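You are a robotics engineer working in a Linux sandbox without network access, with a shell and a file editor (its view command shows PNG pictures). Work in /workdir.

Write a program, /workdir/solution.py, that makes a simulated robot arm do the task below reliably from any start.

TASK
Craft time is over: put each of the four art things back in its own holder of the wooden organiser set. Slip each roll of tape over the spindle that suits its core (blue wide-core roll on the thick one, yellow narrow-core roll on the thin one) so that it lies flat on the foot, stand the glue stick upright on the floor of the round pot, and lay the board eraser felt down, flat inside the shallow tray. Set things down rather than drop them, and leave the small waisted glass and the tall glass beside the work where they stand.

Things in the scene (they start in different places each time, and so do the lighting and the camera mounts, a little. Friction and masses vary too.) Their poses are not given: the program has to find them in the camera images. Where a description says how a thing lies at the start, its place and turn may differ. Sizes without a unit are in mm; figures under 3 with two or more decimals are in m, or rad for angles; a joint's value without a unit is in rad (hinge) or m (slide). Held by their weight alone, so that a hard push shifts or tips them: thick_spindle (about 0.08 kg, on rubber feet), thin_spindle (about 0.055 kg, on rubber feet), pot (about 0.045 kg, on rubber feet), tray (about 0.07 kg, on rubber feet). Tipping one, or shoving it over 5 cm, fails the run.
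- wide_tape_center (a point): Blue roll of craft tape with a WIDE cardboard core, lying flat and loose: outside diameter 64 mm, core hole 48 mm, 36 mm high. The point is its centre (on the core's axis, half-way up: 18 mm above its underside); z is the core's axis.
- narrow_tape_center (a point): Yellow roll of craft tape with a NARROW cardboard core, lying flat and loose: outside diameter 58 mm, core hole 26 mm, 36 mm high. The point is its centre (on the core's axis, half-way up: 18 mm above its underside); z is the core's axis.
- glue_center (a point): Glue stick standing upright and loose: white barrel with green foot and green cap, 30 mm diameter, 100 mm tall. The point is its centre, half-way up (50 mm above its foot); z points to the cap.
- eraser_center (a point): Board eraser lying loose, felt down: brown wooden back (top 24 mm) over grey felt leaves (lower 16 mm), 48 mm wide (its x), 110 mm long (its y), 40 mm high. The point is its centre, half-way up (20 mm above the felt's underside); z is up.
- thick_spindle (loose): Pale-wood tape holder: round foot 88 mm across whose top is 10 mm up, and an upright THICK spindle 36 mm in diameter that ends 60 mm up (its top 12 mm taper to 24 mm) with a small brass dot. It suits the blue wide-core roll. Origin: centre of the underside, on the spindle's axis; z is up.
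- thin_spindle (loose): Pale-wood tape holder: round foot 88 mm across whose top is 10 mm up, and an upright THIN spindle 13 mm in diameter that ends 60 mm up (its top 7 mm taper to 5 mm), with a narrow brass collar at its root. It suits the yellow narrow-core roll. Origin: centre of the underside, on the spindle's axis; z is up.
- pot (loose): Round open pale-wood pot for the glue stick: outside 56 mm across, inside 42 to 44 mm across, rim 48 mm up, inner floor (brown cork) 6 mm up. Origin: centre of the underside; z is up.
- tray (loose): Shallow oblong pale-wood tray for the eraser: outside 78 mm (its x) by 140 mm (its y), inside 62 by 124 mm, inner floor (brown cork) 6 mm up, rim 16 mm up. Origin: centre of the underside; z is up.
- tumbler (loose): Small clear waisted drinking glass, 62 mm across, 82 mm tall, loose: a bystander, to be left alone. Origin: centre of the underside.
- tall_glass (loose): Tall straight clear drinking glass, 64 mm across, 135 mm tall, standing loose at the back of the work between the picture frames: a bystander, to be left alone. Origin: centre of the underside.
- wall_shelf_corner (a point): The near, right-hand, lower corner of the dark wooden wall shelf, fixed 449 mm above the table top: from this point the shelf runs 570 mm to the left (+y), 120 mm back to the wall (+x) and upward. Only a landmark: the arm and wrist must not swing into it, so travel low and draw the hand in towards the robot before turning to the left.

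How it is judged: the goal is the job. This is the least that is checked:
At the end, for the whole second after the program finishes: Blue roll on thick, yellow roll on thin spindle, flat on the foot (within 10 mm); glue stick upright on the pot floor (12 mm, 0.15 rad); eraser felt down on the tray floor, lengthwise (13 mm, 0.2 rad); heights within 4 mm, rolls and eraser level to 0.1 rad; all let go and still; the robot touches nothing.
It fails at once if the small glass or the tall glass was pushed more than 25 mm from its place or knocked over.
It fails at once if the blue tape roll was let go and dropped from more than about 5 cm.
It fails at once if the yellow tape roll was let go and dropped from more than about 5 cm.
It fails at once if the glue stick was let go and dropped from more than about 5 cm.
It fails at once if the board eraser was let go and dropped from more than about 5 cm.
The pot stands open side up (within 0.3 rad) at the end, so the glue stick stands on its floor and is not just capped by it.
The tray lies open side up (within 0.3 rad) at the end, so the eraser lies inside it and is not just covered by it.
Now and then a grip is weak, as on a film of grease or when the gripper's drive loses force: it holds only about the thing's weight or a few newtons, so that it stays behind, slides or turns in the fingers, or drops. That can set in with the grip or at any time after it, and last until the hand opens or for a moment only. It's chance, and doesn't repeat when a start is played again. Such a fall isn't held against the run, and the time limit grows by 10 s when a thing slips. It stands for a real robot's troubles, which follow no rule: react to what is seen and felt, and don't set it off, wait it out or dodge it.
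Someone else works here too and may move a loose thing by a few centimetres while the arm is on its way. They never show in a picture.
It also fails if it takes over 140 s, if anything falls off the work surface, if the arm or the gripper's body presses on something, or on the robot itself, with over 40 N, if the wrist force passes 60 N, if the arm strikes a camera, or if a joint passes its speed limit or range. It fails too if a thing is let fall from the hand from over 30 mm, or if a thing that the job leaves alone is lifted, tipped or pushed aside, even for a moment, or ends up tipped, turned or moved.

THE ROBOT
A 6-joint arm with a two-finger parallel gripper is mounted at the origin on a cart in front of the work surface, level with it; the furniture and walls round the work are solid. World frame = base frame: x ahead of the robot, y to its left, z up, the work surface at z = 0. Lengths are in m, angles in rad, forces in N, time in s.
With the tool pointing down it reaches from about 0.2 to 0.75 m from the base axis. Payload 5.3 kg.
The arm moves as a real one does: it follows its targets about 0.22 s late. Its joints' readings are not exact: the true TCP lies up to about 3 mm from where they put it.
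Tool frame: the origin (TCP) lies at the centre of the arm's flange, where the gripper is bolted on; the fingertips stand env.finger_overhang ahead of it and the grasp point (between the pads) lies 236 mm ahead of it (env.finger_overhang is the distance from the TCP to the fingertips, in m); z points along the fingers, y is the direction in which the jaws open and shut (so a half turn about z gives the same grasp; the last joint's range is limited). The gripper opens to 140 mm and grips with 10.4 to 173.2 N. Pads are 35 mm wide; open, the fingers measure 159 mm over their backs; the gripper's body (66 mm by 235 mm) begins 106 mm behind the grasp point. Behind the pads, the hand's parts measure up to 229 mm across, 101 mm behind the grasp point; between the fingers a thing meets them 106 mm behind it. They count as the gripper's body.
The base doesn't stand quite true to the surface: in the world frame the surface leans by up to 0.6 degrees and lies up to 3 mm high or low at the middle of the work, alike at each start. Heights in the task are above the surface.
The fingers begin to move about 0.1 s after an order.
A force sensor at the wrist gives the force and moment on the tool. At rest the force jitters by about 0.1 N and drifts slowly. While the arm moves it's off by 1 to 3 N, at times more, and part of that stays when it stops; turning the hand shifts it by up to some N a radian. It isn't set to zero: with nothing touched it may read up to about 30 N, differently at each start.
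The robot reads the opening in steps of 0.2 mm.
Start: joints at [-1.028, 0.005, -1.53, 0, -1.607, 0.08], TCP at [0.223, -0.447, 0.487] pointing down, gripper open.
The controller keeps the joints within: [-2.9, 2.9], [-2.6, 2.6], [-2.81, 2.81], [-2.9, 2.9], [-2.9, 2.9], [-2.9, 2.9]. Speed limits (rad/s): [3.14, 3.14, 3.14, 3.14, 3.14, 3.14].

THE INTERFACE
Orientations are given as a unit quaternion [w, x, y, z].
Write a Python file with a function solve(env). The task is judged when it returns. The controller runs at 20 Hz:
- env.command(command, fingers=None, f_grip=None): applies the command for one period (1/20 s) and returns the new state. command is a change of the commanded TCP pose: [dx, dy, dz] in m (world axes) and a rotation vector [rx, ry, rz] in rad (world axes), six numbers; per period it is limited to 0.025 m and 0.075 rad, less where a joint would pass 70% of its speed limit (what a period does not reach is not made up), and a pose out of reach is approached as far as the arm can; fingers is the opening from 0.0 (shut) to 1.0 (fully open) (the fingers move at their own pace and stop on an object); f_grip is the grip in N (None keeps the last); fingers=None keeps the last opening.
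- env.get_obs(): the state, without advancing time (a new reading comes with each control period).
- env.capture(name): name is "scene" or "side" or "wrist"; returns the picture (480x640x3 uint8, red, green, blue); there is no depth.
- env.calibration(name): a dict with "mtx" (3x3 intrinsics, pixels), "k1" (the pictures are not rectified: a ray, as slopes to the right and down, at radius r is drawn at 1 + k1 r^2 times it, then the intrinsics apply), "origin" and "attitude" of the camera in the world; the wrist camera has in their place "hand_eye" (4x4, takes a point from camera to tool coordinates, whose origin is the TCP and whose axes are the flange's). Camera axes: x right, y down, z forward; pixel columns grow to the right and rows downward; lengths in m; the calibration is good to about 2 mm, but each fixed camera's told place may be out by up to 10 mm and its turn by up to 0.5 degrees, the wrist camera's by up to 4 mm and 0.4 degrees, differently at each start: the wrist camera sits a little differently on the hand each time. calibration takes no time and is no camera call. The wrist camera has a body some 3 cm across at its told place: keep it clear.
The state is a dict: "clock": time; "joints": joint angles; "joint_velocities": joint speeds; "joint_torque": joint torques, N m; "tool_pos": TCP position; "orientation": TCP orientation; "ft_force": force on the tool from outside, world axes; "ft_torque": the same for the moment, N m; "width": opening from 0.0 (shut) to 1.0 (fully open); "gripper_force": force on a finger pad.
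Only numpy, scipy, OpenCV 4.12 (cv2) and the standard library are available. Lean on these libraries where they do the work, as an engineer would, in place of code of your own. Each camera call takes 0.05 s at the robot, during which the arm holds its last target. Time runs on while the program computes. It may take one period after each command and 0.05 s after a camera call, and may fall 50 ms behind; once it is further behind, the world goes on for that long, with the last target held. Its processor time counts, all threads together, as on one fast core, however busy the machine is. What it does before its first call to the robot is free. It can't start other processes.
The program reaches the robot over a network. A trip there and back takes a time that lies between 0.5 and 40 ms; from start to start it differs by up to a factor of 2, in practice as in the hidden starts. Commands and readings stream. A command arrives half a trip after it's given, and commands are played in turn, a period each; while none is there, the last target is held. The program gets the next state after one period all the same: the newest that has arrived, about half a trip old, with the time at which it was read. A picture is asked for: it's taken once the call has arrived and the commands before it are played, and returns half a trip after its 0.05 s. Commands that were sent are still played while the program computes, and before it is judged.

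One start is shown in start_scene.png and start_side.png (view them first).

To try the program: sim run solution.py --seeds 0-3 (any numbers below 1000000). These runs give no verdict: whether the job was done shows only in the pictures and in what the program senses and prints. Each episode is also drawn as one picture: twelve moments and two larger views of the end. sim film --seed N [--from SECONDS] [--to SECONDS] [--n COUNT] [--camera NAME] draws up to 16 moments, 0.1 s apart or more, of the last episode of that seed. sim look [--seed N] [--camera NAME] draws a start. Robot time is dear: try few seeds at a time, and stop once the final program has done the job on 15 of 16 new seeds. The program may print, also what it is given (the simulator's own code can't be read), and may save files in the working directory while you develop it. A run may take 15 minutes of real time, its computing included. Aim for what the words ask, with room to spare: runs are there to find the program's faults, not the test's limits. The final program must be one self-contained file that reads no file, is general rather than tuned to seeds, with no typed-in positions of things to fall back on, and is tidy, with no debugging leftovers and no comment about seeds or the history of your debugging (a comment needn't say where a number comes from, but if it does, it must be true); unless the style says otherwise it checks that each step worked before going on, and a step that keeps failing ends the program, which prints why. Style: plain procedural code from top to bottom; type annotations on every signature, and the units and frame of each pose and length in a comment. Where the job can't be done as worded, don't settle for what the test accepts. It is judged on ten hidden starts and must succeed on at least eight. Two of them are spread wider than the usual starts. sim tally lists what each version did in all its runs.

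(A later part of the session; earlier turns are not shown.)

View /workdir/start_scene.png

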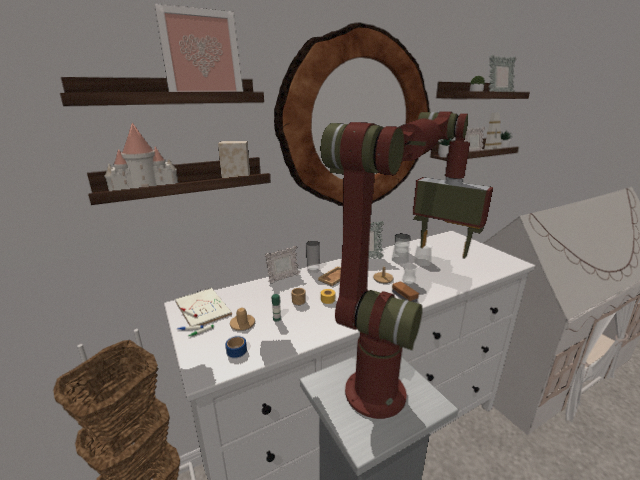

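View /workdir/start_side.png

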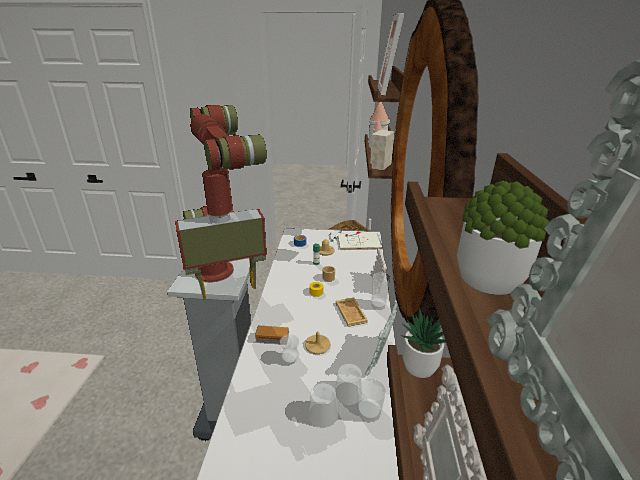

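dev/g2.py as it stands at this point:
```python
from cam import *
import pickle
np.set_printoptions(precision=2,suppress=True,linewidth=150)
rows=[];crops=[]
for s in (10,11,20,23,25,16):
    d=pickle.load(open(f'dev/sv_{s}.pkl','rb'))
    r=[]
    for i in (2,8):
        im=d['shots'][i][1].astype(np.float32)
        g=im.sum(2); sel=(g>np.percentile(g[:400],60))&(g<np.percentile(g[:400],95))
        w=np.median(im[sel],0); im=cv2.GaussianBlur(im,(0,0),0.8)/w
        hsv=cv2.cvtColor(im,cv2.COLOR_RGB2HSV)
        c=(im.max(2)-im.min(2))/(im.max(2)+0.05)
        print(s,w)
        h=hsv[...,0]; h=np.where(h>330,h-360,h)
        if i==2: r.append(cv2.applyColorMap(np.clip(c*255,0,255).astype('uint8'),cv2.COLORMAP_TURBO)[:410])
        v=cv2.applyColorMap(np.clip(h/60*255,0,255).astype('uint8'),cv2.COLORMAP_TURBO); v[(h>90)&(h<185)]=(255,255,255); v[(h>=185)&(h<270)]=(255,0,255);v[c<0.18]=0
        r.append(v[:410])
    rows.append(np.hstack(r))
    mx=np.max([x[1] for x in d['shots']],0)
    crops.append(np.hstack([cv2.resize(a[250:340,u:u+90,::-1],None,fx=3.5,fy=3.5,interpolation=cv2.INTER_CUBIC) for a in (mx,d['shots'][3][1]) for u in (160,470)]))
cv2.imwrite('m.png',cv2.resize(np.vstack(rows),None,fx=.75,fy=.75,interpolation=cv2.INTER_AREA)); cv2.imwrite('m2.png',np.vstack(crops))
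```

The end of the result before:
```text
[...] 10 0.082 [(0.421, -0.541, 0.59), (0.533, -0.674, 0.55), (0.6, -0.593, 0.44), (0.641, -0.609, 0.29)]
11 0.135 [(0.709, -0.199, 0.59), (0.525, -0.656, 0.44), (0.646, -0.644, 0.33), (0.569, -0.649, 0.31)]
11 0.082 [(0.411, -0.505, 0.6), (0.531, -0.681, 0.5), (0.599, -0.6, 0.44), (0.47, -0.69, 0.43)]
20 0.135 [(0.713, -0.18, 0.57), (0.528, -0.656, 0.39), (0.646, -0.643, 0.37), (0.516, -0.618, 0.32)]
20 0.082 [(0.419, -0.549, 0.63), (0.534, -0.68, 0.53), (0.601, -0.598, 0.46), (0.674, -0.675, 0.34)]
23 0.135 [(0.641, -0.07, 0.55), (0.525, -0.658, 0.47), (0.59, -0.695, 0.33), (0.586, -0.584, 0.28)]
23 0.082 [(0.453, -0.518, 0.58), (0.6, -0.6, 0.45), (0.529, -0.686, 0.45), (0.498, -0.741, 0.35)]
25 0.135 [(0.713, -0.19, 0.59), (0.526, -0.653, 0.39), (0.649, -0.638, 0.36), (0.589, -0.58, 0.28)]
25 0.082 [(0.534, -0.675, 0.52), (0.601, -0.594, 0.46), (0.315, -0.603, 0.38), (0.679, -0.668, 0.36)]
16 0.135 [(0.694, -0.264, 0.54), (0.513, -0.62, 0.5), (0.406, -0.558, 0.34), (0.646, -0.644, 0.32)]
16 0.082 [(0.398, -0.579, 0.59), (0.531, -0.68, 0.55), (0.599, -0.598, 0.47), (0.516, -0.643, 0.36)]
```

```bash
cd /workdir; cat > dev/p3.py <<'E'
import numpy as np, cv2, pickle
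from scipy.spatial.transform import Rotation as Rot
np.set_printoptions(precision=4,suppress=True)
def ori(yaw,p): return Rot.from_euler('z',yaw)*Rot.from_euler('y',-p)*Rot.from_euler('x',np.pi)
def solve(env):
    o=env.get_obs(); 
    data={'cal':{n:env.calibration(n) for n in ("scene","side","wrist")},'shots':[],'log':[]}
    p=o['tool_pos'].copy(); R=Rot.from_quat(o['orientation'],scalar_first=True)
    def go(pt,Rt,v=0.42,f=None):
        nonlocal p,R
        pt=np.array(pt)-Rt.apply([0,0,.248])
        rv=(Rt*R.inv()).as_rotvec(); d=np.array(pt)-p
        n=int(max(np.linalg.norm(d)/v*1.5,np.linalg.norm(rv)/1.3*1.5,0.3)*20)
        s=np.linspace(0,1,n+1); s=3*s**2-2*s**3
        for k in np.diff(s): data['log'].append(env.command(np.r_[d*k,rv*k],fingers=f))
        for k in range(10): data['log'].append(env.command(np.zeros(6)))
        p=np.array(pt,float);R=Rt
        im=env.capture('wrist'); o=env.get_obs()
        data['shots'].append((o,im))
    go([.47,-.30,.22],ori(-1,0))
    for yaw,z,pi in ((-2.6,.2,0),(-2.0,.12,0),(-1,.12,.3),(0,.2,.4),(0,.12,0),(1,.2,0),(1.5,.12,.2),(2.1,.12,0),(0,.1,0)):
        go([.49,-.31,z],ori(yaw,pi))
    go([.35,-.31,.1],ori(0,0),f=.3)
    go([.35,-.31,.012],ori(0,0),v=.15)
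    f0=env.get_obs()['ft_force']; L=[]
    for k in range(60):
        o=env.command([0,0,-.0004,0,0,0]); L.append((round(o['tool_pos'][2]*1e3-248,2),round(o['ft_force'][2]-f0[2],2)))
        if L[-1][1]>3: break
    for k in range(8):
        o=env.command([0,0,.0004,0,0,0]); L.append((round(o['tool_pos'][2]*1e3-248,2),round(o['ft_force'][2]-f0[2],2)))
    print(np.array(L).T.tolist())
    pickle.dump(data,open('/workdir/dev/cal.pkl','wb'))
E
sim run dev/p3.py --seeds 0
python3 -c "
import cv2,numpy as np,pickle
d=pickle.load(open('dev/cal.pkl','rb'))
ims=[s[1][:420,:,::-1] for s in d['shots']]
cv2.imwrite('m.png',np.vstack([np.hstack(ims[i:i+3]) for i in (0,3,6)]))
L=d['log'][-40:]
print([(round(l['tool_pos'][2]*1e3-248,1),round(l['ft_force'][2],1)) for l in L])"
```

View /workdir/m.png

```text
seed 0: ran (22.59 s)
  peaks (forces smoothed over 0.04 s; joint_speed as a share of its limit): {'wrist_N': 17.76, 'joint_speed': 0.59}
  printed:
    [[12.73, 12.68, 12.58, 12.39, 12.12, 11.8, 11.45, 11.07, 10.69, 10.28, 9.84, 9.42, 9.03, 8.63, 8.23, 7.84, 7.44, 7.04, 6.64, 6.24, 5.84, 5.44, 5.04, 4.64, 4.25, 3.84, 3.44, 3.04, 2.64, 2.24, 1.84, 1.44, 1.04, 0.91, 0.89, 0.88, 0.87, 0.87, 0.87, 0.87, 0.87, 0.87], [0.07, -0.11, -0.52, -0.06, -0.02, -0.6, -0.26, -0.24, -0.1, -0.2, 0.16, -0.01, -0.17, -0.11, -0.41, -0.11, -0.17, -0.21, -0.02, -0.12, -0.32, -0.02, -0.08, -0.13, -0.19, -0.24, -0.2, -0.13, -0.4, -0.16, -0.24, -0.19, 0.31, 9.0, 11.62, 15.37, 16.58, 16.44, 16.31, 16.53, 16.52, 16.58]]
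seed 0 drawn, picture: /workdir/pics/film_10_0.png
1 run
[(np.float64(95.5), np.float64(-6.7)), (np.float64(95.9), np.float64(-6.7)), (np.float64(96.4), np.float64(-7.9)), (np.float64(96.6), np.float64(-6.9)), (np.float64(96.8), np.float64(-7.4)), (np.float64(96.8), np.float64(-7.8)), (np.float64(96.8), np.float64(-8.6)), (np.float64(97.0), np.float64(-7.9)), (np.float64(97.5), np.float64(-8.0)), (np.float64(98.1), np.float64(-8.5)), (np.float64(98.6), np.float64(-7.9)), (np.float64(99.1), np.float64(-7.5)), (np.float64(99.4), np.float64(-7.8)), (np.float64(100.0), np.float64(-7.6)), (np.float64(100.2), np.float64(-7.7)), (np.float64(100.1), np.float64(-7.2)), (np.float64(99.6), np.float64(-6.9)), (np.float64(98.5), np.float64(-6.8)), (np.float64(96.8), np.float64(-6.7)), (np.float64(94.4), np.float64(-7.0)), (np.float64(90.9), np.float64(-6.5)), (np.float64(85.8), np.float64(-6.5)), (np.float64(79.5), np.float64(-6.8)), (np.float64(72.4), np.float64(-6.5)), (np.float64(64.8), np.float64(-6.5)), (np.float64(57.2), np.float64(-7.1)), (np.float64(49.8), np.float64(-8.1)), (np.float64(42.6), np.float64(-7.6)), (np.float64(35.9), np.float64(-7.6)), (np.float64(29.9), np.float64(-9.0)), (np.float64(24.7), np.float64(-8.4)), (np.float64(20.7), np.float64(-8.5)), (np.float64(17.8), np.float64(-8.2)), (np.float64(15.9), np.float64(-8.1)), (np.float64(14.7), np.float64(-8.0)), (np.float64(13.9), np.float64(-7.7)), (np.float64(13.5), np.float64(-7.8)), (np.float64(13.2), np.float64(-7.7)), (np.float64(13.0), np.float64(-7.6)), (np.float64(12.9), np.float64(-7.4))]
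```

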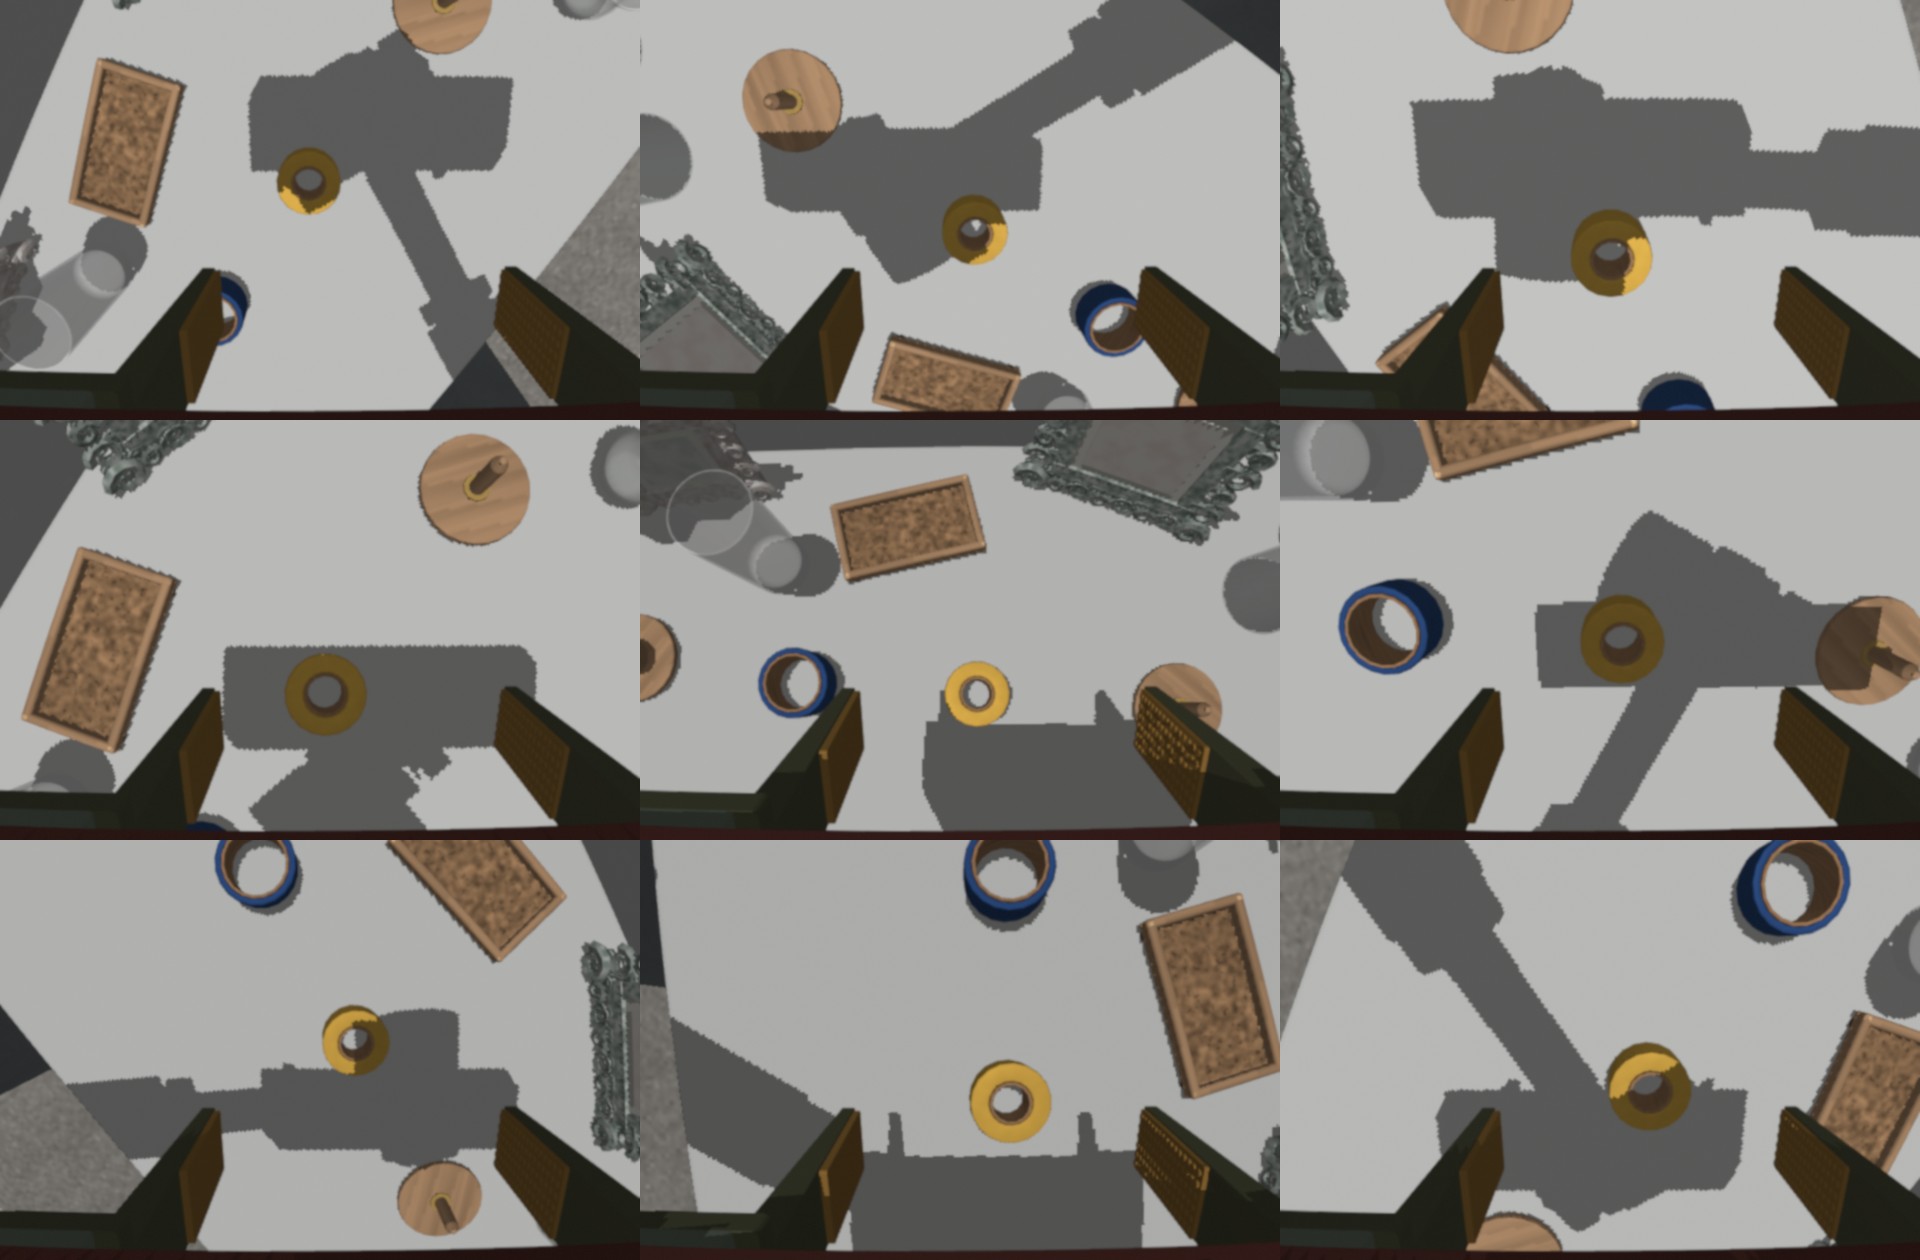

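```bash
cd /workdir; cat > dev/a_head.py <<'E'
"""Put two tape rolls, a glue stick and a board eraser back in their holders.

The wrist camera sweeps the dresser and finds each thing by fitting its known shape to its
coloured outline. Each thing is then picked with the grasp that keeps the hand clearest of its
surroundings, measured again in the hand, lowered into its holder until the wrist feels the
seat, let go and checked in a last picture.

Lengths are in m, angles in rad, forces in N, times in s and picture coordinates in px.
  world frame  the robot's base: x ahead, y left, z up
  tool frame   origin at the flange, z along the fingers, y along the jaws, camera on the +x side
  thing frame  origin at the centre of the thing's underside, z up when it stands as it should
  pose         a 4x4 matrix from a thing's (or the camera's, or the tool's) frame to the world
  hand         [x, y, z, yaw, pitch]: the grasp point in the world, the heading of tool x, and the
               swing of the fingers about the jaw axis towards that heading (0 = straight down)
"""
from dataclasses import dataclass, field
from typing import Any

import cv2
import numpy as np
from scipy.optimize import least_squares
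from scipy.spatial.transform import Rotation

Array = np.ndarray

# ---------------------------------------------------------------------------------- the robot
PERIOD = 0.05                   # s
GRASP_REACH = 0.236             # m along tool z, from the flange to the grasp point
FULL_OPENING = 0.140            # m
GRIP_FORCE = 20.0               # N
# Marks on the fully open fingers (m, tool frame): the left and the right pad's edge, and the
# outer corner of the left and the right fingertip.
FINGER_MARKS = np.array([[0.0, -0.0700, 0.2480], [0.0, 0.0700, 0.2480],
                         [0.0160, -0.0760, 0.2480], [0.0160, 0.0760, 0.2480]])

# ---------------------------------------------------------------------------------- the room
# A solid is an upright prism with rounded corners (m and rad, world frame):
#   [centre x, centre y, yaw, half length x, half length y, corner radius, bottom z, top z]
FURNITURE = np.array([
    [0.860, -0.300, 0.00, 0.100, 1.500, 0.000, -1.00, 2.000],   # wall
    [0.740, 0.305, 0.00, 0.100, 0.290, 0.000, 0.445, 1.200],    # left wall shelves
    [0.740, -1.100, 0.00, 0.100, 0.300, 0.000, 0.445, 1.200],   # right wall shelves
    [0.765, -0.420, 0.00, 0.050, 0.170, 0.000, 0.250, 1.000],   # round mirror, in three steps
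    [0.765, -0.420, 0.00, 0.050, 0.280, 0.000, 0.290, 1.000],
    [0.765, -0.420, 0.00, 0.050, 0.370, 0.000, 0.380, 1.000],
    [0.730, -0.025, 0.11, 0.025, 0.085, 0.000, 0.000, 0.150],   # left picture frame
    [0.722, -0.452, -0.36, 0.030, 0.112, 0.000, 0.000, 0.190],  # right picture frame
    [0.602, -0.603, 0.00, 0.000, 0.000, 0.045, 0.000, 0.110],   # three ornamental glasses
    [0.660, -0.668, 0.00, 0.000, 0.000, 0.045, 0.000, 0.110],
    [0.533, -0.683, 0.00, 0.000, 0.000, 0.045, 0.000, 0.110],
    [0.640, 0.338, 0.14, 0.106, 0.076, 0.000, 0.000, 0.020],    # drawing pad
    [0.510, 0.380, 0.00, 0.032, 0.062, 0.000, 0.000, 0.012],    # crayons
])
TOP_MIN = np.array([0.24, -0.78])   # m, world x and y: the part of the dresser top in use
TOP_MAX = np.array([0.76, 0.46])
# Hands from which the wrist camera covers that part: the back row first, then the front row.
SWEEP = np.array([[0.470, y, 0.285, 0.0, 0.46] for y in (-0.48, -0.32, -0.16, 0.0, 0.16, 0.32)]
                 + [[0.360, y, 0.245, 0.0, 0.0] for y in (0.28, 0.0, -0.28, -0.52)])


# ---------------------------------------------------------------------------------- the things
@dataclass(frozen=True)
class Shape:
    """An upright prism with rounded corners; lengths in m, thing frame."""
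    colour: str
    half: tuple[float, float]                   # half lengths in x and y, less the corner radius
    radius: float
    height: float
    bands: tuple[tuple[float, float], ...]      # ranges of z that show the colour, main one first


SHAPES = {
    "blue roll": Shape("blue", (0.0, 0.0), 0.032, 0.036, ((0.0, 0.036),)),
    "yellow roll": Shape("yellow", (0.0, 0.0), 0.029, 0.036, ((0.0, 0.036),)),
    "glue stick": Shape("green", (0.0, 0.0), 0.015, 0.100, ((0.070, 0.100), (0.0, 0.012))),
    "eraser": Shape("wood", (0.021, 0.052), 0.003, 0.040, ((0.016, 0.039),)),
    "thick spindle": Shape("wood", (0.0, 0.0), 0.044, 0.060, ((0.002, 0.010),)),
    "thin spindle": Shape("wood", (0.0, 0.0), 0.044, 0.060, ((0.002, 0.010),)),
    "pot": Shape("wood", (0.0, 0.0), 0.028, 0.048, ((0.002, 0.048),)),
    "tray": Shape("wood", (0.038, 0.069), 0.001, 0.016, ((0.002, 0.016),)),
}
GLASSES = {"small glass": (0.031, 0.082), "tall glass": (0.032, 0.135)}     # m: radius, height
HOLDER_OF = {"blue roll": "thick spindle", "yellow roll": "thin spindle",
             "glue stick": "pot", "eraser": "tray"}
SEAT = {"thick spindle": 0.010, "thin spindle": 0.010, "pot": 0.006, "tray": 0.006}  # m, thing z
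SPINDLE_RADIUS = {"thick spindle": 0.018, "thin spindle": 0.0065}                    # m
# Heights at which the grasp point may take each thing (m, thing z), the preferred one first.
GRIP_HEIGHTS = {"blue roll": (0.021, 0.030), "yellow roll": (0.021, 0.030),
                "glue stick": (0.064,), "eraser": (0.028, 0.036)}


@dataclass
class Cell:
    """What the program knows about the robot and the scene."""
    env: Any
    matrix: Array                               # px, wrist camera intrinsics
    k1: float
    hand_eye: Array                             # 4x4, camera frame to tool frame
    hand: Array                                 # the hand last commanded
    plane: Array = field(default_factory=lambda: np.zeros(3))   # top: z = plane . [1, x, y], world
    poses: dict[str, Array] = field(default_factory=dict)       # poses of things and holders
    glasses: list[Array] = field(default_factory=list)          # solids
    held: str | None = None
    grip: Array | None = None                   # 4x4, the held thing's frame to the tool frame


@dataclass
class View:
    """One wrist picture, split into colours."""
    tool: Array                                 # pose of the tool
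    camera: Array                               # pose of the camera
    grey: Array
    masks: dict[str, Array]                     # 1 where a pixel has the colour
    tints: dict[str, Array]                     # how much of the colour a pixel has
    hidden: Array                               # 1 where the hand blocks the view


@dataclass
class Sighting:
    """A shape fitted to a view, and the shares of its outline that agree and disagree."""
    pose: Array
    hits: float
    misses: float


class StepFailed(Exception):
    """A step did not work; the message says why."""


# ---------------------------------------------------------------------------------- geometry
def make_pose(position: Any, yaw: float = 0.0) -> Array:
    """Upright pose at a position (m, world), turned by yaw (rad) about world z."""
    cos, sin = np.cos(yaw), np.sin(yaw)
    pose = np.eye(4)
    pose[:2, :2] = [[cos, -sin], [sin, cos]]
    pose[:3, 3] = position
    return pose


def transform(pose: Array, points: Array) -> Array:
    """Points (m) taken from a pose's own frame to its parent frame."""
    return points @ pose[:3, :3].T + pose[:3, 3]


def heading(pose: Array) -> float:
    """Heading (rad, about world z) of a pose's x axis."""
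    return float(np.arctan2(pose[1, 0], pose[0, 0]))


def tool_pose(hand: Array) -> Array:
    """Pose of the tool for a hand."""
    cos, sin = np.cos(hand[4]), np.sin(hand[4])
    pose = make_pose(hand[:3], hand[3])
    pose[:3, :3] = pose[:3, :3] @ np.array([[cos, 0, sin], [0, -1, 0], [sin, 0, -cos]])
    pose[:3, 3] -= GRASP_REACH * pose[:3, 2]
    return pose


def measured_pose(state: dict) -> Array:
    """Pose of the tool in a reading of the robot's state."""
    pose = make_pose(state["tool_pos"])
    pose[:3, :3] = Rotation.from_quat(state["orientation"], scalar_first=True).as_matrix()
    return pose


def top_z(cell: Cell, xy: Array) -> float:
    """World z (m) of the dresser top at a world x and y (m)."""
    return float(cell.plane[0] + cell.plane[1:] @ xy[:2])


def is_round(name: str) -> bool:
    """Whether a thing looks the same however it is turned about its z axis."""
    return SHAPES[name].half[0] == 0.0


def prism_points(shape: Shape, levels: Any) -> Array:
    """Points round a shape's side (m, thing frame) at the given levels of z (m)."""
    angles = (np.arange(32) + 0.5) * np.pi / 16
    around = np.column_stack([np.cos(angles), np.sin(angles)])
    ring = shape.radius * around + np.sign(around) * shape.half
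    return np.vstack([np.column_stack([ring, np.full(len(ring), z)]) for z in levels])


def box_points(low: Any, high: Any, step: float) -> Array:
    """Points at most a step (m) apart on the faces of a box between two corners (m)."""
    axes = [np.linspace(a, b, int(np.ceil(abs(b - a) / step)) + 1) for a, b in zip(low, high)]
    points = np.stack(np.meshgrid(*axes), axis=-1).reshape(-1, 3)
    return points[(np.isclose(points, low) | np.isclose(points, high)).any(axis=1)]


# ---------------------------------------------------------------------------------- pictures
def project(cell: Cell, camera: Array, points: Array) -> Array:
    """Pixels of points (m) that are given in the parent frame of the camera's pose."""
    local = (points - camera[:3, 3]) @ camera[:3, :3]
    slopes = np.clip(local[..., :2] / np.maximum(local[..., 2:], 1e-3), -1.3, 1.3)
    bent = slopes * (1 + cell.k1 * (slopes ** 2).sum(axis=-1, keepdims=True))
    return bent * np.diag(cell.matrix)[:2] + cell.matrix[:2, 2]


def back_project(cell: Cell, camera: Array, pixels: Array, z: float) -> Array:
    """World points (m) seen at pixels, if they lie at the height z (m, world)."""
    slopes = cv2.undistortPoints(pixels.reshape(-1, 1, 2).astype(float), cell.matrix,
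                                 np.array([cell.k1, 0, 0, 0]))[:, 0]
    rays = np.column_stack([slopes, np.ones(len(slopes))]) @ camera[:3, :3].T
    return camera[:3, 3] + rays * (z - camera[2, 3]) / np.minimum(rays[:, 2:], -0.05)


def sample(image: Array, pixels: Array, outside: float = 0.0) -> Array:
    """An image's values at a two-dimensional array of pixels."""
    return cv2.remap(image, pixels.astype(np.float32), None, cv2.INTER_LINEAR, borderValue=outside)


def paint_out(cell: Cell, mask: Array, points: Array, margin: int) -> None:
    """Set a mask to 1 over the hull of points (m, tool frame) and a margin (px) round it."""
    hull = cv2.convexHull(np.round(project(cell, cell.hand_eye, points)).astype(np.int32))
    cv2.fillConvexPoly(mask, hull, 1)
    cv2.polylines(mask, [hull], True, 1, 2 * margin)


def make_view(cell: Cell, picture: Array, state: dict) -> View:
    """Split a picture into colours, with the white dresser top as the neutral."""
    image = cv2.GaussianBlur(picture.astype(np.float32), (0, 0), 0.7)
    few = image[:360:8, ::8].reshape(-1, 3)
    white = np.median(few[few.min(axis=1) >= np.percentile(few.min(axis=1), 70)], axis=0)
    red, green, blue = (channel / level for channel, level in zip(cv2.split(image), white))
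    hue, saturation, value = cv2.split(cv2.cvtColor(cv2.merge([red, green, blue]), cv2.COLOR_RGB2HSV))
    coloured = saturation * value > 0.18 * (value + 0.05)
    warm = coloured & (hue > 8) & (hue < 58)
    yellow = warm & (hue > 37) & (green - blue > 0.40 * value)
    masks = {"wood": warm & ~yellow, "yellow": yellow, "green": coloured & (hue > 115) & (hue < 185),
             "blue": coloured & (hue > 195) & (hue < 255)}
    tints = {"wood": red - blue, "yellow": green - blue, "green": green - red, "blue": blue - red}

    hidden = np.zeros(hue.shape, np.float32)
    gap = state["width"] * FULL_OPENING / 2     # m, tool y of the pads
    paint_out(cell, hidden, box_points((-0.033, -0.05, 0.10), (0.033, 0.05, 0.114), 0.02), 4)
    hidden[400:] = 1
    for side in (-1, 1):
        tip = box_points((-0.015, side * gap, 0.24), (0.017, side * (gap + 0.010), 0.248), 1.0)
        root = box_points((-0.020, side * gap, 0.13), (0.026, side * (gap + 0.016), 0.135), 1.0)
        paint_out(cell, hidden, np.vstack([tip, root]), 4)
        paint_out(cell, hidden, box_points((-0.02, side * gap, 0.11), (0.03, side * 0.12, 0.133), 0.03), 4)
    tool = measured_pose(state)
    masks = {colour: (mask & (hidden == 0)).astype(np.float32) for colour, mask in masks.items()}
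    return View(tool, tool @ cell.hand_eye, green, masks, tints, hidden)


def finger_marks(pictures: list[Array]) -> Array:
    """Columns of the open pads' edges and rows of the fingertips (px), in FINGER_MARKS' order."""
    bright = np.max([picture[..., 2] for picture in pictures], axis=0).astype(np.float32)
    columns, rows = [], []
    for inward, first, last in ((1, 170, 260), (-1, 455, 545)):
        patch = bright[240:340, first:last]
        level = (np.percentile(patch, 10) + np.percentile(patch, 70)) / 2
        fine = cv2.resize(patch, None, fx=8, fy=8, interpolation=cv2.INTER_CUBIC) < level
        _, labels, stats, _ = cv2.connectedComponentsWithStats(fine.astype(np.uint8))
        finger = labels == 1 + np.argmax(stats[1:, cv2.CC_STAT_AREA])
        top = int(np.argmax(finger.sum(axis=1) >= 48))
        edge = [np.flatnonzero(row)[-1 if inward > 0 else 0] for row in finger[top + 160:top + 360]]
        columns.append(first + (np.mean(edge) - 3.5) / 8)
        rows.append(240 + (top - 3.5) / 8)
    return np.array(columns + rows)


def correct_hand_eye(cell: Cell, pictures: list[Array]) -> None:
    """Shift and roll the told camera mount until the fingers lie where the pictures show them."""
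    seen = finger_marks(pictures)

    def mount(change: Array) -> Array:
        """The told mount, shifted by change[:3] (m, camera frame) and rolled by change[3] (rad)."""
        return cell.hand_eye @ make_pose(change[:3], change[3])

    def error(change: Array) -> Array:
        """Predicted less seen finger marks (px)."""
        pixels = project(cell, mount(change), FINGER_MARKS)
        return np.r_[pixels[:2, 0], pixels[2:, 1]] - seen

    change = least_squares(error, np.zeros(4), x_scale=0.001).x
    if np.linalg.norm(change[:3]) > 0.015:
        raise StepFailed("the fingertips are not where the camera's calibration puts them")
    cell.hand_eye = mount(change)


# ---------------------------------------------------------------------------------- outlines
def outline(cell: Cell, view: View, corners: Array, count: int = 72) -> tuple[Array, Array]:
    """Points (m, world) spread round the outline of a convex body with the given corners
    (m, world), and the outline's outward normals in the picture."""
    pixels = project(cell, view.camera, corners)
    order = cv2.convexHull(pixels.astype(np.float32), returnPoints=False)[:, 0]
    start, end = order, np.roll(order, -1)
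    sides = pixels[end] - pixels[start]
    lengths = np.linalg.norm(sides, axis=1) + 1e-9
    ends = np.cumsum(lengths)
    along = (np.arange(count) + 0.5) * ends[-1] / count
    side = np.searchsorted(ends, along)
    back = ((ends[side] - along) / lengths[side])[:, None]
    points = corners[end[side]] * (1 - back) + corners[start[side]] * back
    return points, sides[side][:, ::-1] * [1, -1] / lengths[side][:, None]


def colour_outline(cell: Cell, view: View, name: str, pose: Array) -> tuple[Array, Array]:
    """Outline of a thing's coloured bands; while it stands, only the main band is in sight."""
    shape = SHAPES[name]
    bands = shape.bands if abs(pose[2, 2]) < 0.5 else shape.bands[:1]
    parts = [outline(cell, view, transform(pose, prism_points(shape, band))) for band in bands]
    return np.vstack([part[0] for part in parts]), np.vstack([part[1] for part in parts])


def find_edges(view: View, colour: str, pixels: Array, normals: Array, reach: int) -> tuple[Array, Array]:
    """Offset (px) along each normal to the nearest place within reach (px) where a colour ends,
    NaN if there is none, and whether the picture could have shown an edge at the pixel."""
    steps = np.arange(-reach - 3, reach + 4)
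    lines = pixels[:, None] + normals[:, None] * steps[:, None]
    inside = sample(view.masks[colour], lines) > 0.5
    hidden = sample(view.hidden, lines, 1.0) > 0.01
    ends = inside[:, 1:-4] & inside[:, 2:-3] & ~inside[:, 3:-2] & ~inside[:, 4:-1] & ~hidden[:, 5:]
    nearest = np.where(ends, np.abs(steps[2:-3] + 0.5), np.inf).argmin(axis=1)
    window = nearest[:, None] + np.arange(5)
    fall = np.take_along_axis(-np.diff(sample(view.tints[colour], lines), axis=1), window, axis=1)
    weight = np.maximum(fall, 0) ** 2 + 1e-9
    offsets = (weight * (steps[window] + 0.5)).sum(axis=1) / weight.sum(axis=1)
    near = slice(reach, reach + 7)
    telling = ~hidden[:, near].any(axis=1) & ~inside[:, near].all(axis=1)
    return np.where(ends.any(axis=1), offsets, np.nan), telling


def rate(cell: Cell, view: View, name: str, pose: Array) -> Sighting:
    """How well a thing at a pose agrees with a view."""
    points, normals = colour_outline(cell, view, name, pose)
    offsets, telling = find_edges(view, SHAPES[name].colour, project(cell, view.camera, points), normals, 3)
    hit = np.abs(offsets) < 2.0
    return Sighting(pose, float(hit.mean()), float((telling & ~hit).mean()))


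def fit(cell: Cell, view: View, name: str, pose: Array, freedoms: Array, reaches: tuple[int, ...]) -> Sighting:
    """Move a pose until the thing's outline lies on its colour's edge.

    Each row of freedoms is a likely motion: a shift (m) and a turn (rad) about the thing's centre,
    in world axes. There is one Gauss-Newton round for each search reach (px)."""
    pose, total = pose.copy(), np.zeros(len(freedoms))
    for reach in reaches:
        points, normals = colour_outline(cell, view, name, pose)
        pixels = project(cell, view.camera, points)
        offsets, _ = find_edges(view, SHAPES[name].colour, pixels, normals, reach)
        found = np.isfinite(offsets)
        if found.sum() < 8:
            break
        centre = transform(pose, np.array([0, 0, SHAPES[name].height / 2]))
        motions = freedoms[:, None, :3] + np.cross(freedoms[:, None, 3:], points - centre)
        slopes = ((project(cell, view.camera, points + 0.01 * motions) - pixels) * normals).sum(axis=2).T
        slopes, offsets, step = 100 * slopes[found], offsets[found], np.zeros(len(freedoms))
        for scale in (reach / 2, reach / 4, reach / 4):
            weighted = slopes.T / (1 + ((offsets - slopes @ step) / scale) ** 2)
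            step = np.linalg.solve(weighted @ slopes + 4 * np.eye(len(step)), weighted @ offsets - 4 * total)
        total += step
        motion = step @ freedoms
        turn = cv2.Rodrigues(motion[3:])[0]
        pose[:3, :3] = turn @ pose[:3, :3]
        pose[:3, 3] = centre + motion[:3] + turn @ (pose[:3, 3] - centre)
    return rate(cell, view, name, pose)


def fit_resting(cell: Cell, view: View, name: str, pose: Array) -> Sighting:
    """Fit a thing that may have slid and turned on what it rests on."""
    freedoms = np.diag([0.03, 0.03, 0, 0, 0, 0.5])[[0, 1, 5]]
    if is_round(name) and abs(pose[2, 2]) > 0.9:
        freedoms = freedoms[:2]
    return fit(cell, view, name, pose, freedoms, (20, 12, 6, 3))


def blob_poses(cell: Cell, view: View, name: str) -> list[Array]:
    """A first guess of a thing's upright pose for each patch of its colour on the dresser top."""
    shape = SHAPES[name]
    mask = cv2.morphologyEx(view.masks[shape.colour].astype(np.uint8), cv2.MORPH_OPEN, np.ones((2, 2)))
    poses = []
    for contour in cv2.findContours(mask, cv2.RETR_EXTERNAL, cv2.CHAIN_APPROX_SIMPLE)[0]:
        if len(contour) < 4 or cv2.contourArea(cv2.convexHull(contour)) < 300:
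            continue
        points = back_project(cell, view.camera, contour, float(np.mean(shape.bands[0])))
        centre, size, angle = cv2.minAreaRect(points[:, :2].astype(np.float32))
        if np.all(centre > TOP_MIN) and np.all(centre < TOP_MAX) and max(size) > shape.radius:
            yaw = np.radians(angle) + (np.pi / 2 if size[0] > size[1] else 0.0)
            poses.append(make_pose([*centre, top_z(cell, np.array(centre))], yaw))
    return poses


def is_clear_sighting(sighting: Sighting, least_hits: float = 0.55) -> bool:
    """Whether enough of an outline was found, and little of it was missing."""
    return sighting.hits >= least_hits and sighting.misses <= 0.25 * sighting.hits


def merit(sighting: Sighting) -> float:
    """A score by which to choose between sightings."""
    return sighting.hits - sighting.misses


def distance(first: Array, second: Array) -> float:
    """Horizontal distance (m) between two poses."""
    return float(np.linalg.norm(first[:2, 3] - second[:2, 3]))


# ---------------------------------------------------------------------------------- the survey
def edge_strength(cell: Cell, view: View, radius: float, pose: Array) -> float:
    """How sharp the outline is of a spindle of a radius (m) on a foot at a pose."""
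    shaft = prism_points(Shape("wood", (0.0, 0.0), radius, 0.0, ()), (0.011, 0.050))
    points, normals = outline(cell, view, transform(pose, shaft))
    lines = project(cell, view.camera, points)[:, None] + normals[:, None] * np.arange(-2, 3)[:, None]
    shade = np.log(sample(view.grey, lines) + 0.05)
    return float(np.minimum(np.abs(shade[:, 2:] - shade[:, :-2]).max(axis=1), 0.15).mean())


def fit_plane(cell: Cell, tracks: dict[str, list[tuple[View, Sighting]]]) -> None:
    """Find the dresser top's height and lean from the parallax of the things on it."""
    def error(plane: Array) -> Array:
        """Scatter (mm) of each thing's sightings if it stood on this plane, and the plane's prior."""
        terms = [(plane[0] + plane[1:] @ [0.5, -0.15]) / 0.003, plane[1] / 0.008, plane[2] / 0.008]
        for name, track in tracks.items():
            eyes = np.array([view.camera[:3, 3] for view, _ in track])
            seen = np.array([s.pose[:3, 3] for _, s in track]) + [0, 0, np.mean(SHAPES[name].bands[0])]
            lift = plane[0] + seen[:, :2] @ plane[1:]
            places = seen[:, :2] + (eyes - seen)[:, :2] * (lift / (eyes - seen)[:, 2])[:, None]
            terms.extend(1000 * (places - places.mean(axis=0)).ravel())
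        return np.array(terms)

    cell.plane = least_squares(error, np.zeros(3), x_scale=0.003, loss="soft_l1").x


def find_things(cell: Cell, views: list[View]) -> None:
    """Find the four things and the four holders in the views of the sweep."""
    tracks: dict[str, list[tuple[View, Sighting]]] = {}
    for name in SHAPES:
        found = [(view, fit_resting(cell, view, name, guess))
                 for view in views for guess in blob_poses(cell, view, name)]
        found = [(view, sighting) for view, sighting in found if is_clear_sighting(sighting)
                 and all(distance(sighting.pose, other[0][1].pose) > 0.035 for other in tracks.values())]
        if not found:
            raise StepFailed(f"the {name} was not seen")
        if name == "thin spindle":      # not the other spindle's foot again, after someone moved it
            found.sort(key=lambda pair: distance(pair[1].pose, tracks["thick spindle"][0][1].pose) < 0.07)
            found = [pair for pair in found if distance(pair[1].pose, found[0][1].pose) < 0.06]
        found.sort(key=lambda pair: -merit(pair[1]))
        tracks[name] = [pair for pair in found if distance(pair[1].pose, found[0][1].pose) < 0.008]

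    thickness = [np.mean([edge_strength(cell, view, SPINDLE_RADIUS["thick spindle"], sighting.pose)
                          - edge_strength(cell, view, SPINDLE_RADIUS["thin spindle"], sighting.pose)
                          for view, sighting in tracks[name]]) for name in SPINDLE_RADIUS]
    if thickness[0] < thickness[1]:
        tracks["thick spindle"], tracks["thin spindle"] = tracks["thin spindle"], tracks["thick spindle"]
    fit_plane(cell, tracks)
    for name, ((view, sighting), *_) in tracks.items():
        sighting.pose[2, 3] = top_z(cell, sighting.pose[:2, 3])
        cell.poses[name] = fit_resting(cell, view, name, sighting.pose).pose


def ring_votes(cell: Cell, views: list[View], grid: Array, z: float, radius: float) -> Array:
    """For each node of an even grid (m, world x and y), how well the colourless edges in the views
    line up along a level ring about it with a radius (m), z (m) above the dresser top."""
    step = grid[1, 0, 0] - grid[0, 0, 0]
    coarse = cv2.resize(grid, None, fx=0.125, fy=0.125, interpolation=cv2.INTER_AREA)
    points = np.dstack([coarse, z + cell.plane[0] + coarse @ cell.plane[1:]])
    doubled_cos, doubled_sin, seen = np.zeros((3, *grid.shape[:2]), np.float32)
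    for view in views:
        pixels = cv2.resize(project(cell, view.camera, points).astype(np.float32), grid.shape[1::-1])
        blocked = cv2.dilate(view.hidden + sum(view.masks.values()), np.ones((7, 7)))
        free = (sample(blocked, pixels, 1.0) == 0).astype(np.float32)
        flat = sample(view.grey, pixels)
        across, down = cv2.Sobel(flat, cv2.CV_32F, 1, 0), cv2.Sobel(flat, cv2.CV_32F, 0, 1)
        weight = free / (across ** 2 + down ** 2 + 0.04 ** 2)
        doubled_cos += weight * (across ** 2 - down ** 2)
        doubled_sin += weight * 2 * across * down
        seen += free
    span = int(radius / step) + 5
    rows, columns = np.mgrid[-span:span + 1, -span:span + 1]
    ring = np.exp(-0.5 * ((np.hypot(rows, columns) * step - radius) / 0.0012) ** 2)
    ring, angle = ring / ring.sum(), 2 * np.arctan2(rows, columns)
    votes = cv2.filter2D(doubled_cos, -1, ring * np.cos(angle)) + cv2.filter2D(doubled_sin, -1, ring * np.sin(angle))
    return votes / (cv2.filter2D(seen, -1, ring) + 0.7)


def solid_gaps(points: Array, solids: Array) -> Array:
    """Distance (m, negative inside) from each point (m, world) to the nearest of the solids."""
    gaps = np.full(points.shape[:-1], np.inf, np.float32)
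    x, y, z = np.moveaxis(points, -1, 0).astype(np.float32)
    for x0, y0, yaw, half_x, half_y, radius, bottom, top in solids.astype(np.float32):
        dx, dy = x - x0, y - y0
        over_x = np.abs(np.cos(yaw) * dx + np.sin(yaw) * dy) - half_x
        over_y = np.abs(np.cos(yaw) * dy - np.sin(yaw) * dx) - half_y
        side = np.sqrt(np.maximum(over_x, 0) ** 2 + np.maximum(over_y, 0) ** 2)
        side += np.minimum(np.maximum(over_x, over_y), 0) - radius
        gaps = np.minimum(gaps, np.maximum(side, np.maximum(bottom - z, z - top)))
    return gaps


def find_glasses(cell: Cell, views: list[View]) -> None:
    """Find the two clear glasses by the rings of their rims and bottoms."""
    step = 0.00125                              # m
    counts = 8 * np.round((TOP_MAX - TOP_MIN) / step / 8).astype(int)
    grid = np.dstack(np.meshgrid(*(low + step * np.arange(n) for low, n in zip(TOP_MIN, counts)), indexing="ij"))
    room = solid_gaps(np.dstack([grid, np.full(counts, 0.05)]), FURNITURE)
    for name, (radius, height) in GLASSES.items():
        votes = ring_votes(cell, views, grid, height, radius - 0.001)
        votes += 0.5 * cv2.dilate(ring_votes(cell, views, grid, 0.010, BOTTOM[name]), np.ones((3, 3)))
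        votes[room < 0.02] = 0
        for glass in cell.glasses:
            votes[np.linalg.norm(grid - glass[:2], axis=2) < 0.06] = 0
        best = np.unravel_index(votes.argmax(), votes.shape)
        DEBUG(name, votes, grid)
        if votes[best] < 0.25:
            raise StepFailed(f"the {name} was not seen")
        cell.glasses.append(np.array([*grid[best], 0, 0, 0, radius, 0, height + top_z(cell, grid[best])]))
E
cat > dev/ba.py <<'E'
import pickle
exec(open('dev/a_head.py').read())
np.set_printoptions(precision=4,suppress=True,linewidth=150)
d=pickle.load(open('dev/cal.pkl','rb')); c=d['cal']['wrist']
cell=Cell(None,c['mtx'],c['k1'],np.array(c['hand_eye']),None); H0=cell.hand_eye.copy()
names=['yellow roll','blue roll','thin spindle','tray']
obs=[]
for o,im in d['shots'][:10]:
    v=make_view(cell,im,o)
    for n in names:
        ss=[fit_resting(cell,v,n,g) for g in blob_poses(cell,v,n)]
        ss=[s for s in ss if is_clear_sighting(s)]
        if ss:
            s=max(ss,key=merit)
            pts,nr=colour_outline(cell,v,n,s.pose); px=project(cell,v.camera,pts); off,_=find_edges(v,SHAPES[n].colour,px,nr,3); ok=np.abs(off)<2
            print(n,s.pose[:3,3],round(s.hits,2),round(s.misses,2),np.nanmean(off).round(2),np.nanstd(off).round(2))
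            loc=pts-s.pose[:3,3]
            obs.append((names.index(n),v.tool,loc[ok],(px+nr*off[:,None])[ok],nr[ok],s.pose[:3,3]))
P0=np.array([np.mean([o[5] for o in obs if o[0]==i],0) for i in range(4)])
def he(x):
    D=np.eye(4);D[:3,:3]=Rotation.from_rotvec(x[3:6]).as_matrix();D[:3,3]=x[:3];return H0@D
def f(x):
    P=P0+x[6:18].reshape(4,3); r=[((project(cell,T@he(x),loc+P[i])-px)*nr).sum(1)-x[18+i] for i,T,loc,px,nr,_ in obs]
    return np.r_[np.concatenate(r),(P[:,2]-.001)/.0004]
r=least_squares(f,np.zeros(22),x_scale=.001,loss='soft_l1');print(r.x,np.std(r.fun)); H=he(r.x);print(H)
m=finger_marks([s[1] for s in d['shots'][:10]]);print(m)
def marks(p): return np.array([[p[0],-p[1],p[2]],[p[0],p[1],p[2]],[p[3],-.076,p[2]],[p[3],.076,p[2]]])
def g(p):
    px=project(cell,H,marks([0,p[0],.248,p[1]])); return np.r_[px[:2,0],px[2:,1]]-m
q=least_squares(g,[.07,.016],x_scale=.001);print(q.x,q.fun)
for s in (10,11,20,23,25,16):
    e=pickle.load(open(f'dev/sv_{s}.pkl','rb'));print(finger_marks([x[1] for x in e['shots']]))
px=project(cell,H0,FINGER_MARKS);print(np.r_[px[:2,0],px[2:,1]])
E
python3 dev/ba.py
```

```text
yellow roll [ 0.5054 -0.3029  0.    ] 1.0 0.0 -1.07 0.33
tray [ 0.6698 -0.2353  0.    ] 1.0 0.0 -0.44 0.43
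yellow roll [ 0.5098 -0.3045  0.    ] 0.94 0.06 -1.27 0.37
blue roll [ 0.5188 -0.1378  0.    ] 0.62 0.07 -0.82 0.84
thin spindle [ 0.4956 -0.5005  0.    ] 1.0 0.0 -0.78 0.36
tray [ 0.6755 -0.2372  0.    ] 0.57 0.0 0.05 0.14
yellow roll [ 0.5037 -0.3037  0.    ] 1.0 0.0 -0.86 0.23
thin spindle [ 0.4895 -0.4995  0.    ] 0.85 0.15 -1.48 0.52
tray [ 0.668  -0.2362  0.    ] 0.96 0.0 -0.2 0.41
yellow roll [ 0.5026 -0.3074  0.    ] 1.0 0.0 -0.76 0.22
blue roll [ 0.5115 -0.1431  0.    ] 0.67 0.01 -0.66 0.68
tray [ 0.6667 -0.2407  0.    ] 1.0 0.0 -0.7 0.36
yellow roll [ 0.5027 -0.3066  0.    ] 1.0 0.0 -1.06 0.28
blue roll [ 0.5119 -0.1404  0.    ] 1.0 0.0 -1.23 0.34
yellow roll [ 0.5047 -0.3098  0.    ] 0.81 0.19 -1.51 0.63
blue roll [ 0.5147 -0.1427  0.    ] 0.67 0.0 -0.56 0.63
thin spindle [ 0.4899 -0.5075  0.    ] 0.86 0.08 -1.09 0.63
tray [ 0.669  -0.2422  0.    ] 0.62 0.0 -0.41 0.5
blue roll [ 0.5166 -0.1436  0.    ] 0.58 0.08 -0.82 0.97
tray [ 0.6704 -0.2434  0.    ] 0.92 0.0 -0.79 0.44
yellow roll [ 0.5025 -0.3067  0.    ] 1.0 0.0 -1.13 0.32
blue roll [ 0.5119 -0.1406  0.    ] 0.97 0.03 -1.3 0.44
[-0.0011 -0.0033  0.0004  0.0014  0.0026  0.009   0.002  -0.0006  0.      0.0033 -0.0005  0.0006 -0.0012  0.0012  0.0017  0.0008 -0.0021  0.0007
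  1.1788  1.5714  1.4349  0.7745] 0.5080747789143346
[[-0.0083 -0.9572 -0.2893  0.0987]
 [ 1.     -0.0093  0.002  -0.0215]
 [-0.0046 -0.2893  0.9572  0.0415]
 [ 0.      0.      0.      1.    ]]
[221.4663 497.1469 267.9375 266.1875]
[0.0709 0.0176] [-1.0099 -1.038   0.7116 -0.7173]
[215.8862 488.0675 265.5625 264.6875]
[224.0894 496.9119 267.4375 267.4375]
[219.3869 496.5825 263.8125 263.0625]
[219.8306 498.6694 266.6875 266.8125]
[214.6106 489.7588 266.0625 264.6875]
[218.4875 495.3806 267.6875 267.9375]
[220.8703 492.7337 263.2612 262.9072]
```

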